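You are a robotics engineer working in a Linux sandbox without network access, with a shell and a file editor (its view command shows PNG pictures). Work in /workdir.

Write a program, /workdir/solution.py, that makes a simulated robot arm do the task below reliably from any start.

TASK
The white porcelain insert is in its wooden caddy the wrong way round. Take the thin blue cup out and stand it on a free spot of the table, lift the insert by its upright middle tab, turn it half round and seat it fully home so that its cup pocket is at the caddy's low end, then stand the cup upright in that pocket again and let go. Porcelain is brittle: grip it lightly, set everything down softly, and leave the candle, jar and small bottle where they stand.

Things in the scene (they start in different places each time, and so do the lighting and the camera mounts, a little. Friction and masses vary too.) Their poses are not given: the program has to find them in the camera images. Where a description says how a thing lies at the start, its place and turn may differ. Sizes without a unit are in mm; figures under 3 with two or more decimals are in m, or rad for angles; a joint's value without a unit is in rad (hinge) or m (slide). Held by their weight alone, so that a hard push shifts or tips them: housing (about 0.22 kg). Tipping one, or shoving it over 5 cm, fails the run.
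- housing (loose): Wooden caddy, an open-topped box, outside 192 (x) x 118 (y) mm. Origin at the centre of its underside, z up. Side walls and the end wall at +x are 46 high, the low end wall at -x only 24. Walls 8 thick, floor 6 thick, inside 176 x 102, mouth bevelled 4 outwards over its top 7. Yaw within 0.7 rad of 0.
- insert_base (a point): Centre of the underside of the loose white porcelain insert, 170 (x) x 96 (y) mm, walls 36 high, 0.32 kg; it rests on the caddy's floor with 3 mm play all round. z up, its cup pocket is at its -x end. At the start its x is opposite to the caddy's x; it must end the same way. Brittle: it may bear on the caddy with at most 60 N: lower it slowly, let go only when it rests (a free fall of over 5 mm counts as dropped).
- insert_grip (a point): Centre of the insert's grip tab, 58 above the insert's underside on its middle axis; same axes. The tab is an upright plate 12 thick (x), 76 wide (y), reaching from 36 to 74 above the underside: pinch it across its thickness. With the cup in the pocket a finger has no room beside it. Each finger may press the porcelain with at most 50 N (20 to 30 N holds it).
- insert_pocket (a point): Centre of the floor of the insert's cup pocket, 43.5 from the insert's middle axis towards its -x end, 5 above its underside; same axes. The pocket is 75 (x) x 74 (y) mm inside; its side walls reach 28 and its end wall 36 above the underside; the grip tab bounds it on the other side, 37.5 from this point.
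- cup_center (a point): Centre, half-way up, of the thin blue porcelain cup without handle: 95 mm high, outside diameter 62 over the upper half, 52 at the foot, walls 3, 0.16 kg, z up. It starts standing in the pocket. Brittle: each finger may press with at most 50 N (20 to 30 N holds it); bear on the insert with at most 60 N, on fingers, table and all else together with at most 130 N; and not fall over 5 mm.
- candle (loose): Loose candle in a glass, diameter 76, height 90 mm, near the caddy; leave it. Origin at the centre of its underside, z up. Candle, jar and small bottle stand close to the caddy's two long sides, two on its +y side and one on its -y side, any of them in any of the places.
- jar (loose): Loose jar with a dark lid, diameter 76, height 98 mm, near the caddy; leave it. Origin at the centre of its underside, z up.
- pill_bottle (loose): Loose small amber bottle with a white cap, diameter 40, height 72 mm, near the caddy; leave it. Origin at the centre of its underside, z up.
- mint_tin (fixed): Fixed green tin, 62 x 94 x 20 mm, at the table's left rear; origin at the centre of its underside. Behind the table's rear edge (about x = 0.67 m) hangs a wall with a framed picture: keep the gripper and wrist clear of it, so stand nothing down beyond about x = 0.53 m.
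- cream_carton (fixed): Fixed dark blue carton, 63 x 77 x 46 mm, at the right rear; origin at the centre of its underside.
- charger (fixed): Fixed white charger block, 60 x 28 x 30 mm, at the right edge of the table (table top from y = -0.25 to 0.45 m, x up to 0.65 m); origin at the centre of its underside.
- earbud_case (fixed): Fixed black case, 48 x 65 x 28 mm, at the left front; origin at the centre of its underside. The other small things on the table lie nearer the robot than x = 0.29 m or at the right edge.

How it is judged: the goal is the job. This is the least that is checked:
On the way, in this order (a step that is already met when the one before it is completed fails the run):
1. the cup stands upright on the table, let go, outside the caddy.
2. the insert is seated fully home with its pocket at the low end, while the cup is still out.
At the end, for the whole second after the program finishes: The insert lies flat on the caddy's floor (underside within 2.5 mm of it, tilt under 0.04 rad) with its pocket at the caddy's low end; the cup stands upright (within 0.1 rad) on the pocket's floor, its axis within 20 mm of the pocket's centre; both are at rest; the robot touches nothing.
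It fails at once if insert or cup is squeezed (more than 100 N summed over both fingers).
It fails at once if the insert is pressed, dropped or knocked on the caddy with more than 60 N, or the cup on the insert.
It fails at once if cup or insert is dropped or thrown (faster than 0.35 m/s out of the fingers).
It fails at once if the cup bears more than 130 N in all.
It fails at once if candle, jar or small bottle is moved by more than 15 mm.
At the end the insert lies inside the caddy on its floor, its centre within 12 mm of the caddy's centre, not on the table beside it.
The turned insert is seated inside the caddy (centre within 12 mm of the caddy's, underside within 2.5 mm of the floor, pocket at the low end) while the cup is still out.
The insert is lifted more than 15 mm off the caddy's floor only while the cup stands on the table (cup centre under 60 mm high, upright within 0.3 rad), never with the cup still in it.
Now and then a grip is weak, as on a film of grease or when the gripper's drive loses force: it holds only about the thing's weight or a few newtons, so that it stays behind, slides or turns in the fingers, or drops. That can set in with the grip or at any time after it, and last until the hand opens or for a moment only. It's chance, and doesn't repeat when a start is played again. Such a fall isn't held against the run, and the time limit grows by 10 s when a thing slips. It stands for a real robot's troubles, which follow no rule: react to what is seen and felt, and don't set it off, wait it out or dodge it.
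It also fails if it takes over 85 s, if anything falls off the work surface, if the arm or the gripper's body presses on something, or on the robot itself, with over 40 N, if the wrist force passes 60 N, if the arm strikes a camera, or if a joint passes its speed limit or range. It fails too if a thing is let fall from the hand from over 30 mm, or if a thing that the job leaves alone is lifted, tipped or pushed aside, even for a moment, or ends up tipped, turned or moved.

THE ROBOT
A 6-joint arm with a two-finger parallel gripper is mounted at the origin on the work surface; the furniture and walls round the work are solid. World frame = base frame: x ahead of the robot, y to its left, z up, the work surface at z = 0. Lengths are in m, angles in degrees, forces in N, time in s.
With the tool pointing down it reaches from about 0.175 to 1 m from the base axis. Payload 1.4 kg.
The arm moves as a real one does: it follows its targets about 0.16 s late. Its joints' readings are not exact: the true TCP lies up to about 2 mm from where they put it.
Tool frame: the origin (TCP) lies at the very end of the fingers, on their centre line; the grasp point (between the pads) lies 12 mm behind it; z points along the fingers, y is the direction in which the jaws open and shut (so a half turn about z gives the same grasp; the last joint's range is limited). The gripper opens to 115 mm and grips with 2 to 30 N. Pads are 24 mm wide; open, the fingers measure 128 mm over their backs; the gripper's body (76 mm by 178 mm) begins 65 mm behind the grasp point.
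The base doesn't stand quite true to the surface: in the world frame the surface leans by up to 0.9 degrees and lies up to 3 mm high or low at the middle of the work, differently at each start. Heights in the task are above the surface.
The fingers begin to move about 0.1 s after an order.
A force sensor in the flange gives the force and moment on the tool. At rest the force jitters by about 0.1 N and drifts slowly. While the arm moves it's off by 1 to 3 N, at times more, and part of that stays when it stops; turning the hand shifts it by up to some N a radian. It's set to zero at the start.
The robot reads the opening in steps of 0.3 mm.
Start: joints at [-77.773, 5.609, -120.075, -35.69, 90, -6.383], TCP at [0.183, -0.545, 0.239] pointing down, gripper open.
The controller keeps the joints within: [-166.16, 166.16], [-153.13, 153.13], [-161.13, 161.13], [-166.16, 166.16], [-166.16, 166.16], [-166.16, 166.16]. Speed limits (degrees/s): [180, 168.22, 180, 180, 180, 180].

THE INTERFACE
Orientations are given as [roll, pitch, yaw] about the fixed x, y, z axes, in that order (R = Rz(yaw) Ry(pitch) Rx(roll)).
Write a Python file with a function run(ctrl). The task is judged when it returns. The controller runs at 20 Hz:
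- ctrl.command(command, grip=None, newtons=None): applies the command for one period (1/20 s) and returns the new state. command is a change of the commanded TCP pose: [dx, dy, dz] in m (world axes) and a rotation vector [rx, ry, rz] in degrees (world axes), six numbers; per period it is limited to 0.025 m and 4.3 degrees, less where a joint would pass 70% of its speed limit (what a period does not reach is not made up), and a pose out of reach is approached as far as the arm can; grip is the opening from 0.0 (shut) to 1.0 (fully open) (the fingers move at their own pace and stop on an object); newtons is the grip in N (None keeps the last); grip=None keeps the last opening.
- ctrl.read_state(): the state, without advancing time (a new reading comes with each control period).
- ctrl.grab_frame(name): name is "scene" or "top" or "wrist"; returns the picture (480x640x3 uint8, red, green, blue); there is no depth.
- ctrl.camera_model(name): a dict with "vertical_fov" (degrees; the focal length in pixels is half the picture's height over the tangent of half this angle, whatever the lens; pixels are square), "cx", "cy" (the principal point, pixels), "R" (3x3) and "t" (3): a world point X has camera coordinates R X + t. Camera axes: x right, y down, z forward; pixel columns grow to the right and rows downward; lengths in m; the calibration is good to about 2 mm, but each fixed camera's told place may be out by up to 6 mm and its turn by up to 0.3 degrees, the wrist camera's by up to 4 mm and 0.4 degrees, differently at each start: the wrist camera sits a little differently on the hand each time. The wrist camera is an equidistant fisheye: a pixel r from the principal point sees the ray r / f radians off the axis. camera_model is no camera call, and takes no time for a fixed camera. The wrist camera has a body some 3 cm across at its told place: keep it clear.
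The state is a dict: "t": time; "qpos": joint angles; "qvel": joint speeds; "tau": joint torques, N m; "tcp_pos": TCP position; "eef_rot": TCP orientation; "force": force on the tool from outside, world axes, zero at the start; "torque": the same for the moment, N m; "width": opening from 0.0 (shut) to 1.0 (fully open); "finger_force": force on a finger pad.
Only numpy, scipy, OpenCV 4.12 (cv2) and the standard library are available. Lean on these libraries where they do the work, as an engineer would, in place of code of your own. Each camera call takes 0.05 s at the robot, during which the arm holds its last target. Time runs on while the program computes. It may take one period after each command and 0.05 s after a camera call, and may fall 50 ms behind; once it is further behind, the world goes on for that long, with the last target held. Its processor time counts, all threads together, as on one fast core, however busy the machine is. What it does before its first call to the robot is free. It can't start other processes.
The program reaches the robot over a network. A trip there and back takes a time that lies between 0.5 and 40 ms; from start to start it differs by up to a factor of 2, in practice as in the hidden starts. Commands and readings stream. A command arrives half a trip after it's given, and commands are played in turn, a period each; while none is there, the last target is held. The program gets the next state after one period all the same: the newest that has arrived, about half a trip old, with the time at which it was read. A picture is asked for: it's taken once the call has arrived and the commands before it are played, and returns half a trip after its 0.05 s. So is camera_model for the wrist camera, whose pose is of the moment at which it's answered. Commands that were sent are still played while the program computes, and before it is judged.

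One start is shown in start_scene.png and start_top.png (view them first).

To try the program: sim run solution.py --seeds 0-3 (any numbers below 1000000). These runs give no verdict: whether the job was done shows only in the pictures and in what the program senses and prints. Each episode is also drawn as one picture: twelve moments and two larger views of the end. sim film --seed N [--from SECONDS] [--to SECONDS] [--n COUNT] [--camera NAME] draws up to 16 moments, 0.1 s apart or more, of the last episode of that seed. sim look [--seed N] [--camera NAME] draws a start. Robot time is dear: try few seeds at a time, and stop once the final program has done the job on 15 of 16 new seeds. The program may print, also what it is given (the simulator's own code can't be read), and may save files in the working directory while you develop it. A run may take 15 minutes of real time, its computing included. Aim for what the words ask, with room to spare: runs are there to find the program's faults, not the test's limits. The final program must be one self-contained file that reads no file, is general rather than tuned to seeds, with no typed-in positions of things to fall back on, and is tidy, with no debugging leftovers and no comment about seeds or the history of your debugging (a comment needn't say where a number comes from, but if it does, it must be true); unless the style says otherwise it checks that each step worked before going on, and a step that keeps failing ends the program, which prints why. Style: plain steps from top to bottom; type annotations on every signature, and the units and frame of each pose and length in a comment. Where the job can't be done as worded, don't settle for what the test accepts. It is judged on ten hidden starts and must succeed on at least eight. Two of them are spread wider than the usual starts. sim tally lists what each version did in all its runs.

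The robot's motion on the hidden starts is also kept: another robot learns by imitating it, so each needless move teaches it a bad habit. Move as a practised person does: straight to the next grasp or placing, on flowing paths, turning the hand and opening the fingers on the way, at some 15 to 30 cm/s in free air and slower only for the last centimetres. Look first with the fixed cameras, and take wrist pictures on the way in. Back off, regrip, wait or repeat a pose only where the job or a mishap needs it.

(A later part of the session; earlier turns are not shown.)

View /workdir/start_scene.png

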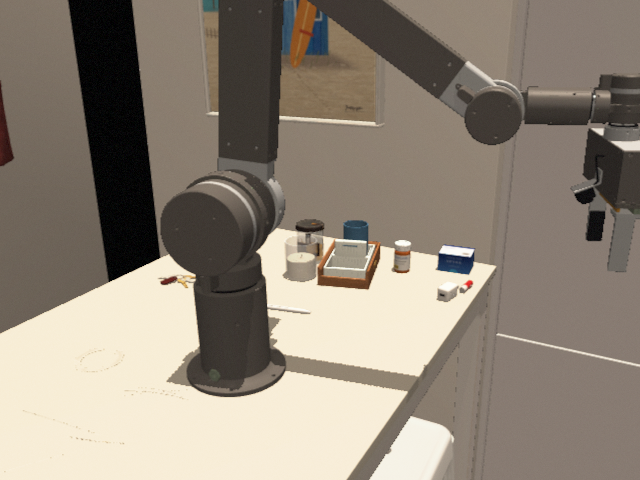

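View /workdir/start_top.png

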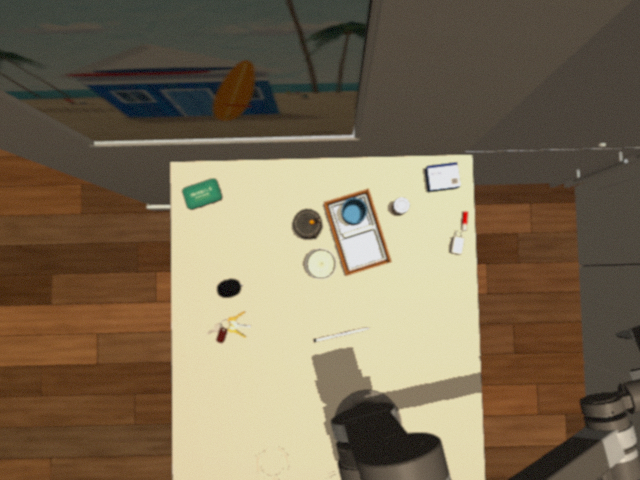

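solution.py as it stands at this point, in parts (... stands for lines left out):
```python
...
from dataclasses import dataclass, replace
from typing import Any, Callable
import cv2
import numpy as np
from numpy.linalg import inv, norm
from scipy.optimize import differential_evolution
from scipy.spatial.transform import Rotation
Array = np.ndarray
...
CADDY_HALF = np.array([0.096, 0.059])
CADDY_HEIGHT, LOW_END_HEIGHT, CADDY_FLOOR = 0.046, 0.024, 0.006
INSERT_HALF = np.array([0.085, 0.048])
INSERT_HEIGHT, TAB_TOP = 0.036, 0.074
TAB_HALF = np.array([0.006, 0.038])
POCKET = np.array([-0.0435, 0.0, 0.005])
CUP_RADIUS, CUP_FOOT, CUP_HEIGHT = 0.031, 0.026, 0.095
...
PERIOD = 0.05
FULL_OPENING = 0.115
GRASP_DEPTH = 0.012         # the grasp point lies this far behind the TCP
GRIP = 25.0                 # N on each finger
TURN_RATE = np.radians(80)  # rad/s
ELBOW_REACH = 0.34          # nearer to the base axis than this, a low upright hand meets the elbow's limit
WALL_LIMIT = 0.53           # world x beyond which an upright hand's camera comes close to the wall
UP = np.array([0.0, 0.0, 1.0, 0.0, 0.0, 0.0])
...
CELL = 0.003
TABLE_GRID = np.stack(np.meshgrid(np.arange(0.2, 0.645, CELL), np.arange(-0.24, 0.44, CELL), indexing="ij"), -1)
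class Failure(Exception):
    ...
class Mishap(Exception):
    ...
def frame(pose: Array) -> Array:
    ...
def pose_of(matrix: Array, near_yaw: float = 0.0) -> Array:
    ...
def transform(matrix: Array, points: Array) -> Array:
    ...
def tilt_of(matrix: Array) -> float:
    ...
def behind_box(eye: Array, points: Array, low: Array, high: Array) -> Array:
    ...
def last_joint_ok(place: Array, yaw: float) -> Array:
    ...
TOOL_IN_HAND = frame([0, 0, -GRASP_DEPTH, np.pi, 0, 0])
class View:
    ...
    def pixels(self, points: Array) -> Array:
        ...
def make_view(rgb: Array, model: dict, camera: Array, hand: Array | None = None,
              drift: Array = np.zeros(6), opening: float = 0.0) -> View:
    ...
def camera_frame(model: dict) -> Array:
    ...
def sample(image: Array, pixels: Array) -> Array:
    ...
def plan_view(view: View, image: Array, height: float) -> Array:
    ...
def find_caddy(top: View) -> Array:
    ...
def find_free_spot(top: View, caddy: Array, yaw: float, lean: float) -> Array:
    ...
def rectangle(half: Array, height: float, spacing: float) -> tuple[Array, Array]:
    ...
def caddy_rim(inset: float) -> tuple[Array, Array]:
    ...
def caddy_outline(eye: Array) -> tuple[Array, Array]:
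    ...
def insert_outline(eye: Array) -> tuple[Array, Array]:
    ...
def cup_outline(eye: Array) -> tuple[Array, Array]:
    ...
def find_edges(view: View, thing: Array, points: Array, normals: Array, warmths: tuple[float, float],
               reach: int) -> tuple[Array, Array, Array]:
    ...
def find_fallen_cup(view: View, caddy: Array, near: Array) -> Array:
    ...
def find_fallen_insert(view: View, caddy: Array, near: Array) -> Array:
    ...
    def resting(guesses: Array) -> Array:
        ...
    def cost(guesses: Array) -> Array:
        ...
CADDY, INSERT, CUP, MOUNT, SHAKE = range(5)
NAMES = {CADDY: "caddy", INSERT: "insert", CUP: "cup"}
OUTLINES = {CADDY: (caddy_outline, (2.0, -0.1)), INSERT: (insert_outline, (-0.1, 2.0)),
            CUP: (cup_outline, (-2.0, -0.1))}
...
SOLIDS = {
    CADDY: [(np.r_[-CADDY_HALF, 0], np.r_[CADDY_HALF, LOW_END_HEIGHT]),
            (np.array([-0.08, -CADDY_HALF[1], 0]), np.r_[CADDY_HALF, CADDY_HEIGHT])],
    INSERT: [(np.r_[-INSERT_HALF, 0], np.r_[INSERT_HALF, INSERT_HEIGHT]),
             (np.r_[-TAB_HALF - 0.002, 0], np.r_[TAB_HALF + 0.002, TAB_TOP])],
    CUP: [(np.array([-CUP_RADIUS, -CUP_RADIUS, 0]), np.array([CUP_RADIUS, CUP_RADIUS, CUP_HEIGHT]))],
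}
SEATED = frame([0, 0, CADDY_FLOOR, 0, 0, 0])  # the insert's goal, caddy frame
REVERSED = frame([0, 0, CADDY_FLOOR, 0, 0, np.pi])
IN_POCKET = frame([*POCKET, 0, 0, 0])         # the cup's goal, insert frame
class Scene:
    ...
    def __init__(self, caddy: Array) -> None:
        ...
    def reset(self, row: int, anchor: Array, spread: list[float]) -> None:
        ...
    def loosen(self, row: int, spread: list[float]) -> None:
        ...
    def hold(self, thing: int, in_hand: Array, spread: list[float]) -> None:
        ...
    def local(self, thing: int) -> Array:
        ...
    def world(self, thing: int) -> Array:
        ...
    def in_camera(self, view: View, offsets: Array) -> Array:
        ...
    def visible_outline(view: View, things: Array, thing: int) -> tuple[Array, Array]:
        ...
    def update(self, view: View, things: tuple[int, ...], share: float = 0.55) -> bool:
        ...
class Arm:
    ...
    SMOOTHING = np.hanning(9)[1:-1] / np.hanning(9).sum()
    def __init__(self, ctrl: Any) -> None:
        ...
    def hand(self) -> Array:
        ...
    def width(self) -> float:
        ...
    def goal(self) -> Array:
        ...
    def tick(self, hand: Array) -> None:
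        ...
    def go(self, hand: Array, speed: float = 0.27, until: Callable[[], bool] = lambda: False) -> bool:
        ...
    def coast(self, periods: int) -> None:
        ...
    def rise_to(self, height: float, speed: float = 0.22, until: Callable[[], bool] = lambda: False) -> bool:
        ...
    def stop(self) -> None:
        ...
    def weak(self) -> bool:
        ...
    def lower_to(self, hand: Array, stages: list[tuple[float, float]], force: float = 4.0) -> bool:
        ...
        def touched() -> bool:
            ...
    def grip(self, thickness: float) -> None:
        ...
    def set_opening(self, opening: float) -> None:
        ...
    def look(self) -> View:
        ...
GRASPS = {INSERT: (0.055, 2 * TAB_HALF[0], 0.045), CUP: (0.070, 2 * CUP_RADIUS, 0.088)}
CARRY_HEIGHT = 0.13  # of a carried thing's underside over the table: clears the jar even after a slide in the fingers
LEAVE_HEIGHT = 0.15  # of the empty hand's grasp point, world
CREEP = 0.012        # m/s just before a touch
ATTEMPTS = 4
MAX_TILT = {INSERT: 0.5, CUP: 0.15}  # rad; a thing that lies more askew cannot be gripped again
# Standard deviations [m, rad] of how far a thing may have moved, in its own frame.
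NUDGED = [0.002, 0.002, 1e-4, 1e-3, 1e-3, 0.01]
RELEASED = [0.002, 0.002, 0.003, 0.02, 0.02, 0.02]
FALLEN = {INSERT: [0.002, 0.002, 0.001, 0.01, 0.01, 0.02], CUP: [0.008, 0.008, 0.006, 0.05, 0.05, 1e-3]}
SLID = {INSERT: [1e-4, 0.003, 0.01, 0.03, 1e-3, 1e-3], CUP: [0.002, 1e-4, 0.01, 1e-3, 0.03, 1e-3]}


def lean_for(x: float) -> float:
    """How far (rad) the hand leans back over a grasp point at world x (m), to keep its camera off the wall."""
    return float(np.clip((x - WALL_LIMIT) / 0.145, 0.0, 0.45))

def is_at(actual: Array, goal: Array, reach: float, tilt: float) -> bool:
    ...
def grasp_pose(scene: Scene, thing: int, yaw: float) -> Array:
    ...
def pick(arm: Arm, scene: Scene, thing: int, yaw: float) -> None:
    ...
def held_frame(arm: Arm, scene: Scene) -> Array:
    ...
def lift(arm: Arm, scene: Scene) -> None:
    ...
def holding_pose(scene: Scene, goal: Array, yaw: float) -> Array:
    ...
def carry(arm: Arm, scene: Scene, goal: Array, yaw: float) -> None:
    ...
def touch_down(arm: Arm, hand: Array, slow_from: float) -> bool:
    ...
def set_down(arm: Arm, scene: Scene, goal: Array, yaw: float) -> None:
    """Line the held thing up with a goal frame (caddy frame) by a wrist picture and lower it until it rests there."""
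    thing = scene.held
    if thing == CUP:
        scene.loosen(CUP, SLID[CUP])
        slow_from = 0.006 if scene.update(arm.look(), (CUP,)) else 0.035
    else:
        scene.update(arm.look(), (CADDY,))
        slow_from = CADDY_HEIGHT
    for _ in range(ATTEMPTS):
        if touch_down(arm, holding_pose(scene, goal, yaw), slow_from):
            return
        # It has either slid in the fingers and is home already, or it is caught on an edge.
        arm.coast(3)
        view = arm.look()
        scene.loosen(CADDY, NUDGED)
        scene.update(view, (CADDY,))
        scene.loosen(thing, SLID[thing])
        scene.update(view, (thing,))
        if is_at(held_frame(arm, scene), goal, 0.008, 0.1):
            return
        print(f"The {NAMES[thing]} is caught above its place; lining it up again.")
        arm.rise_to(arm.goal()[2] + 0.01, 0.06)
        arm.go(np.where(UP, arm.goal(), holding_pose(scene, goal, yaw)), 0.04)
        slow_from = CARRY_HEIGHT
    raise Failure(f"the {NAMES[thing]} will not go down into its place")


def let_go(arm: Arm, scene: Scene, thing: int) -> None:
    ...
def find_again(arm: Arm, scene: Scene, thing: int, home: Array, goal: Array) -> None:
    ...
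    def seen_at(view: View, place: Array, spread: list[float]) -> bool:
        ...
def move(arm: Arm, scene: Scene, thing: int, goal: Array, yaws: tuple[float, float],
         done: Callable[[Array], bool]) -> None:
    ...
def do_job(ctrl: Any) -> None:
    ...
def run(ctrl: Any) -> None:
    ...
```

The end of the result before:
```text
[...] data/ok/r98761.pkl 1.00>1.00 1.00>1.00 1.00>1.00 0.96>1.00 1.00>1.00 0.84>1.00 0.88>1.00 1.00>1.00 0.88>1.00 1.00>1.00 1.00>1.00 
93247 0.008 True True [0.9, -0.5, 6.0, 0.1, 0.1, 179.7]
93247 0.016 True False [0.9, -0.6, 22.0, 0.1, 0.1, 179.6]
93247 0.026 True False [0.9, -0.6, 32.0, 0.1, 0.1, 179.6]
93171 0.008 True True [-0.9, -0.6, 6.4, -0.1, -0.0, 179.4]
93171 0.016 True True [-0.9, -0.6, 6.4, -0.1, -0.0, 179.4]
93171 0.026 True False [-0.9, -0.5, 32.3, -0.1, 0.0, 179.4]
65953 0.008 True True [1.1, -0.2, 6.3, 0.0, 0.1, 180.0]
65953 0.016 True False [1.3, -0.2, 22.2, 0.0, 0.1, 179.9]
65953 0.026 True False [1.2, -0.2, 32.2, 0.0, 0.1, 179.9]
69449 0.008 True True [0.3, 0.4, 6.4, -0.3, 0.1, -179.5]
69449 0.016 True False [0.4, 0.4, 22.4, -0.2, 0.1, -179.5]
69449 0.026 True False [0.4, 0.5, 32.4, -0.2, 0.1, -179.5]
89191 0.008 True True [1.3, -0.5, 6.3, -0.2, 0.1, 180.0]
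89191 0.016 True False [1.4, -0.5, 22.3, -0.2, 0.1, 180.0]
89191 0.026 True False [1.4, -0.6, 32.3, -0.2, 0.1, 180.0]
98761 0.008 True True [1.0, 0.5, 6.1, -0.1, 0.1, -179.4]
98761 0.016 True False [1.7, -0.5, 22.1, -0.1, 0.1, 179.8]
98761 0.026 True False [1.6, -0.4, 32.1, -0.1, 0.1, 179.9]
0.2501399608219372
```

```bash
cd /workdir; python3 - <<'E'
s=open('solution.py').read()
def rep(a,b):
    global s
    assert s.count(a)==1,(s.count(a),a); s=s.replace(a,b)
rep('''        scene.loosen(thing, SLID[thing])
        scene.update(view, (thing,))
        if is_at(held_frame(arm, scene), goal, 0.008, 0.1):
            return
''','''        in_hand, slide = scene.local(thing), held_frame(arm, scene)[2, 3] - goal[2, 3]
        scene.hold(thing, in_hand @ frame(-UP * slide), RELEASED)
        if scene.update(view, (thing,), share=0.75) and is_at(held_frame(arm, scene), goal, 0.008, 0.1):
            return
        scene.hold(thing, in_hand, SLID[thing])
        scene.update(view, (thing,))
''')
rep("INSERT: [1e-4, 0.003, 0.01, 0.03, 1e-3, 1e-3]","INSERT: [1e-4, 0.006, 0.003, 0.02, 1e-3, 1e-3]")
open('solution.py','w').write(s)
E
cat > hook.txt <<'E'
_carry=carry
_seen=[]
def carry(arm,scene,goal,yaw):
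    key=int(abs([e for e in _R[0].ev if e[0]=='model' and e[1]=='top'][0][2]['t'][0])*1e6)
    if key in _LIE and scene.held==INSERT and key not in _seen:
        _seen.append(key); scene.anchors[INSERT]=scene.anchors[INSERT]@frame(_LIE[key])
    _carry(arm,scene,goal,yaw)
E
(cat solution.py wrap.txt hook.txt; echo "_DROP={98761:(2,68),93171:(1,62)}; _LIE={93247:[0,0,.018,0,0,0],89191:[0,.009,0,0,0,0]}") > dev.py; sim run dev.py --seeds 4,5,8,9 | cut -c1-120
```

```text
seed 4: ran (25.4 s)
  peaks (forces smoothed over 0.04 s; joint_speed as a share of its limit): {'wrist_N': 32.36, 'joint_speed': 0.54}
  printed:
    2.7 (0, 1, 2) 1.00 C 471.1 5.5 -1.4 0.1 0.2 -33.9 | U 44.1 -0.4 11.0 -0.0 0.0 -180.0 | M 0.1 0.4 -0.5 0.0
    6.1 (2,) 1.00 C 472.6 5.8 -1.4 0.1 0.1 -33.9 | U -1.8 -0.0 -72.4 0.0 0.7 -0.0 | M -0.8 -0.4 -0.8 0
    7.9 (0, 2) 1.00 C 472.9 3.8 -0.9 -0.1 0.1 -33.9 | U -175.5 13.0 -0.7 -0.1 0.1 -90.5 | M -0.8 -1.2 -0.9 0
    9.3 (0, 1) 1.00 C 473.0 4.2 -1.4 -0.1 0.2 -33.8 | I 0.4 -0.2 6.0 -0.0 0.0 179.7 | M -1.1 -1.0 -1.1 0
    10.6 (0, 1) 1.00 C 472.8 4.6 -1.2 -0.2 0.2 -33.7 | I 0.6 -0.3 -55.1 0.2 -0.0 -89.9 | M -1.4 -0.9 -1.1 0
    13.9 (0,) 1.00 C 473.2 5.0 -1.3 -0.2 0.2 -33.7 | C 0.1 -0.3 -37.1 0.2 -0.0 -90.0 | M -1.3 -0.3 -0.9 0
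    16.6 (0,) 1.00 C 473.5 5.4 -1.2 -0.2 0.2 -33.8 | C 0.1 -0.3 -37.1 0.2 -0.0 -90.0 | M -1.3 -0.4 -0.9 0
    16.6 (1,) 1.00 C 473.5 5.4 -1.3 -0.2 0.2 -33.8 | I -0.1 0.2 -55.0 0.2 0.3 -89.6 | M -1.3 -0.4 -0.9 0
    16.9 (0, 1) 1.00 C 473.5 5.3 -1.3 -0.2 0.2 -33.8 | I 1.3 0.0 6.1 0.1 -0.1 0.3 | M -1.4 -0.4 -0.9 0
    18.8 (0, 1, 2) 1.00 C 473.6 5.1 -1.3 -0.2 0.2 -33.8 | U -175.7 12.7 -0.9 -0.4 0.2 -90.5 | M -1.4 -0.5 -0.9 0
    21.6 (2,) 1.00 C 473.6 5.1 -1.3 -0.2 0.2 -33.8 | U -1.2 0.1 -69.4 -0.1 0.7 0.0 | M -1.3 -0.5 -0.9 0
    23.4 (0, 2) 1.00 C 473.6 4.9 -1.4 -0.2 0.3 -33.8 | U -41.6 0.0 10.5 -0.1 -0.1 -0.6 | M -1.3 -0.3 -0.8 0
    Done: the insert is turned round and the cup stands in its pocket.
    log data/r93247.pkl
seed 5: ran (27.95 s)
  peaks (forces smoothed over 0.04 s; joint_speed as a share of its limit): {'wrist_N': 26.49, 'joint_speed': 0.57}
  printed:
    2.9 (0, 1, 2) 1.00 C 433.4 68.7 -2.9 0.1 0.2 -17.8 | U 48.0 -6.4 11.0 -0.0 -0.0 -180.0 | M -0.2 0.6 -1.2 -0
    6.3 (2,) 1.00 C 434.5 69.4 -2.9 0.1 0.1 -17.8 | U -1.3 -0.0 -72.8 0.1 0.3 -0.0 | M -1.5 0.0 -1.5 0.
    10.0 (0,) NOMATCH C 434.5 69.4 -2.9 0.1 0.1 -17.8 | C 0.0 -0.2 6.0 -0.0 0.0 179.5 | M -1.5 0.0 -1.5 0.
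    10.0 (2,) 1.00 C 433.0 69.9 -3.0 0.1 0.2 -17.8 | U 0.7 0.1 -92.7 0.2 0.6 0.0 | M -1.5 1.2 -0.9 -0
    10.3 (0, 2) 1.00 C 433.1 69.9 -3.0 0.1 0.2 -17.8 | U -9.7 243.6 0.2 0.1 0.8 -89.4 | M -1.5 1.2 -0.9 -0
    11.9 (0, 1) 1.00 C 431.8 71.0 -3.5 0.4 -0.0 -17.9 | I -0.7 -0.2 6.1 -0.0 0.0 179.5 | M -1.6 1.9 -0.8 0.
    13.2 (0, 1) 1.00 C 432.4 71.1 -3.6 0.4 -0.0 -17.8 | I 0.4 -0.3 -54.7 -0.2 -0.1 -90.1 | M -1.9 1.9 -0.6 0.
    16.5 (0,) 1.00 C 432.8 71.4 -3.6 0.4 -0.0 -17.8 | C 0.1 -0.2 -54.7 -0.2 -0.1 -90.1 | M -1.8 2.2 -0.5 0.
    18.9 (0, 1) 1.00 C 432.8 71.1 -3.7 0.6 0.1 -17.8 | I 1.3 0.6 6.0 0.1 -0.0 0.1 | M -2.0 1.8 -0.6 -0
    20.9 (0, 1, 2) 1.00 C 432.4 71.0 -3.8 0.6 0.1 -17.6 | U -8.2 242.2 -1.8 -0.3 0.1 -89.4 | M -2.5 2.1 -0.6 0.
    24.1 (2,) 1.00 C 432.5 70.9 -3.8 0.6 0.1 -17.6 | U -0.8 0.3 -68.2 -0.0 0.5 0.0 | M -2.3 2.1 -0.6 0.
    25.9 (0, 2) 1.00 C 432.7 70.8 -3.8 0.6 0.1 -17.6 | U -41.0 0.7 10.6 -0.4 0.0 0.4 | M -2.3 2.2 -0.6 0.
    Done: the insert is turned round and the cup stands in its pocket.
    log data/r93171.pkl
seed 8: ran (27.48 s)
  peaks (forces smoothed over 0.04 s; joint_speed as a share of its limit): {'wrist_N': 16.98, 'joint_speed': 0.43}
  printed:
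    3.3 (0, 1, 2) 1.00 C 512.7 126.7 -1.6 0.1 0.4 22.5 | U 48.1 0.1 11.0 0.0 -0.0 -180.0 | M 0.0 0.2 -0.7 0.1
    Trouble with the cup at 5.1 s: the grip is weak.
    5.4 (0,) 1.00 C 511.7 126.8 -1.6 0.1 0.4 22.5 | C 0.0 -0.2 6.0 -0.0 -0.0 179.8 | M 0.0 0.2 -0.7 0.1
    5.4 (2,) 1.00 C 511.8 126.8 -1.6 0.1 0.4 22.5 | U 46.4 -0.2 10.3 -0.2 -0.5 -180.0 | M 0.0 0.2 -0.7 0.1
    8.4 (2,) 1.00 C 511.6 126.2 -1.6 0.1 0.4 22.5 | U -12.0 0.0 -70.1 -0.0 9.5 -0.0 | M 0.6 0.5 -0.7 0.0
    10.3 (0, 2) 1.00 C 514.0 126.1 -1.5 -0.0 0.5 22.8 | U -175.8 1.8 -1.6 0.3 0.2 -89.6 | M 0.7 -1.3 -0.7 0.
    11.8 (0, 1) 1.00 C 514.2 126.6 -1.3 0.2 0.3 22.9 | I 0.7 -0.3 6.1 -0.0 0.0 179.9 | M 0.4 -1.1 -1.5 0.
    13.1 (0, 1) 1.00 C 513.7 126.9 -0.9 0.0 0.4 22.9 | I 0.0 -0.3 -55.1 -0.0 -0.0 -89.9 | M 0.0 -1.2 -1.7 0.
    16.4 (0,) 1.00 C 514.0 127.1 -1.1 0.0 0.4 22.9 | C 9.0 -0.1 -55.4 -0.0 0.0 -89.9 | M 0.0 -1.3 -1.4 0.
    18.8 (0,) 1.00 C 514.1 127.2 -1.1 0.0 0.4 22.8 | C 9.0 -0.1 -55.4 -0.0 0.0 -89.9 | M 0.0 -1.3 -1.4 0.
    18.8 (1,) NOMATCH C 514.1 127.2 -1.1 0.0 0.4 22.8 | I 9.0 -0.1 -92.2 -0.0 0.0 -89.9 | M 0.0 -1.3 -1.4 0.
    18.8 (1,) NOMATCH C 514.1 127.2 -1.1 0.0 0.4 22.8 | I 9.0 -0.1 -55.4 -0.0 0.0 -89.9 | M 0.0 -1.3 -1.4 0.
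    The insert is caught above its place; lining it up again.
    21.1 (0,) 1.00 C 514.3 125.8 -1.1 0.0 0.4 22.9 | C 9.0 -0.1 -55.4 -0.0 0.0 -89.9 | M 0.0 -1.3 -1.4 0.
    21.1 (1,) NOMATCH C 514.3 125.8 -1.1 0.0 0.4 22.9 | I 9.0 -0.1 -89.3 -0.0 0.0 -89.9 | M 0.0 -1.3 -1.4 0.
    21.1 (1,) NOMATCH C 514.3 125.8 -1.1 0.0 0.4 22.9 | I 9.0 -0.1 -55.4 -0.0 0.0 -89.9 | M 0.0 -1.3 -1.4 0.
    The insert is caught above its place; lining it up again.
    23.4 (0,) 1.00 C 514.5 123.6 -1.1 0.0 0.4 22.9 | C 9.0 -0.1 -55.4 -0.0 0.0 -89.9 | M 0.0 -1.3 -1.4 0.
    23.4 (1,) NOMATCH C 514.5 123.6 -1.1 0.0 0.4 22.9 | I 9.0 -0.1 -86.5 -0.0 0.0 -89.9 | M 0.0 -1.3 -1.4 0.
    23.4 (1,) NOMATCH C 514.5 123.6 -1.1 0.0 0.4 22.9 | I 9.0 -0.1 -55.4 -0.0 0.0 -89.9 | M 0.0 -1.3 -1.4 0.
    The insert is caught above its place; lining it up again.
    25.8 (0,) 1.00 C 517.5 120.5 -1.1 0.0 0.4 23.0 | C 9.0 -0.1 -55.4 -0.0 0.0 -89.9 | M 0.0 -1.3 -1.4 0.
    25.8 (1,) NOMATCH C 517.5 120.5 -1.1 0.0 0.4 23.0 | I 9.0 -0.1 -83.1 -0.0 0.0 -89.9 | M 0.0 -1.3 -1.4 0.
    25.8 (1,) NOMATCH C 517.5 120.5 -1.1 0.0 0.4 23.0 | I 9.0 -0.1 -55.4 -0.0 0.0 -89.9 | M 0.0 -1.3 -1.4 0.
    The insert is caught above its place; lining it up again.
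    Stopped: the insert will not go down into its place.
    log data/r89191.pkl
seed 9: ran (28.22 s)
  peaks (forces smoothed over 0.04 s; joint_speed as a share of its limit): {'wrist_N': 12.26, 'joint_speed': 0.43}
  printed:
    3.1 (0, 1, 2) 1.00 C 534.3 34.2 -2.6 -0.1 0.4 22.1 | U 48.3 1.8 11.0 0.0 -0.0 -180.0 | M -0.2 -0.4 -1.1 0
    Trouble with the cup at 4.9 s: the grip is weak.
    5.2 (0,) 1.00 C 532.8 32.9 -2.0 -0.1 0.4 21.9 | C 1.1 0.8 6.0 -0.0 0.0 -179.6 | M -0.2 -0.5 -0.9 0
    5.2 (2,) 1.00 C 532.8 32.9 -2.1 -0.1 0.4 21.9 | U 45.8 -0.2 10.2 -0.2 -0.5 -180.0 | M -0.2 -0.5 -0.9 0
    8.2 (2,) 1.00 C 532.0 34.8 -2.1 -0.0 0.4 21.9 | U -21.8 -0.0 -65.8 0.0 18.5 -0.0 | M -2.0 -0.4 -0.9 0
    10.7 (0,) 1.00 C 533.3 34.1 -2.0 -0.1 0.4 22.0 | C 1.1 0.8 6.0 -0.0 0.0 -179.6 | M -2.2 -0.4 -0.9 0
    10.7 (2,) 1.00 C 533.6 33.6 -2.2 -0.1 0.4 22.0 | U -25.2 -0.3 -69.1 0.1 17.4 -0.0 | M -2.2 -1.1 -0.7 0
    11.0 (0, 2) 1.00 C 533.5 33.5 -2.1 -0.1 0.4 22.0 | U -176.2 5.8 0.3 -0.3 -1.2 -89.1 | M -2.3 -1.1 -0.7 0
    12.5 (0, 1) 1.00 C 532.9 33.8 -2.1 -0.1 0.4 22.0 | I 0.8 0.8 6.1 0.0 0.0 -179.6 | M -2.4 -0.8 -0.8 0
    13.8 (0, 1) 1.00 C 532.2 34.3 -1.4 -0.2 0.5 22.0 | I -0.4 -0.2 -54.9 0.1 -0.0 -89.9 | M -2.7 -1.1 -1.2 -
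    17.2 (0,) 1.00 C 532.7 33.6 -1.3 -0.2 0.5 22.0 | C 0.3 -0.2 -54.8 0.1 -0.0 -89.9 | M -2.8 -1.6 -1.4 0
    19.6 (0, 1) 1.00 C 532.0 35.2 -1.4 -0.0 0.6 22.3 | I 0.4 -0.7 7.9 -0.2 -0.3 -0.1 | M -3.0 -1.9 -1.6 -
    21.5 (0, 1, 2) 1.00 C 533.0 34.7 -1.7 -0.0 0.7 22.3 | U -176.4 7.3 -0.7 -0.6 -0.2 -89.1 | M -3.0 -1.9 -1.1 -
    24.4 (2,) 1.00 C 533.0 34.7 -1.7 0.0 0.7 22.3 | U -0.9 0.0 -69.7 -0.0 0.6 0.0 | M -3.0 -1.9 -1.1 -
    26.2 (0, 2) 1.00 C 533.1 34.8 -1.7 0.0 0.6 22.2 | U -43.1 -1.2 10.3 -0.1 0.1 0.6 | M -2.9 -2.1 -1.1 -
    Done: the insert is turned round and the cup stands in its pocket.
    log data/r98761.pkl
seed 4 drawn, picture: /workdir/pics/film_21_4.png
seed 5 drawn, picture: /workdir/pics/film_21_5.png
seed 8 drawn, picture: /workdir/pics/film_21_8.png
seed 9 drawn, picture: /workdir/pics/film_21_9.png
4 run
```

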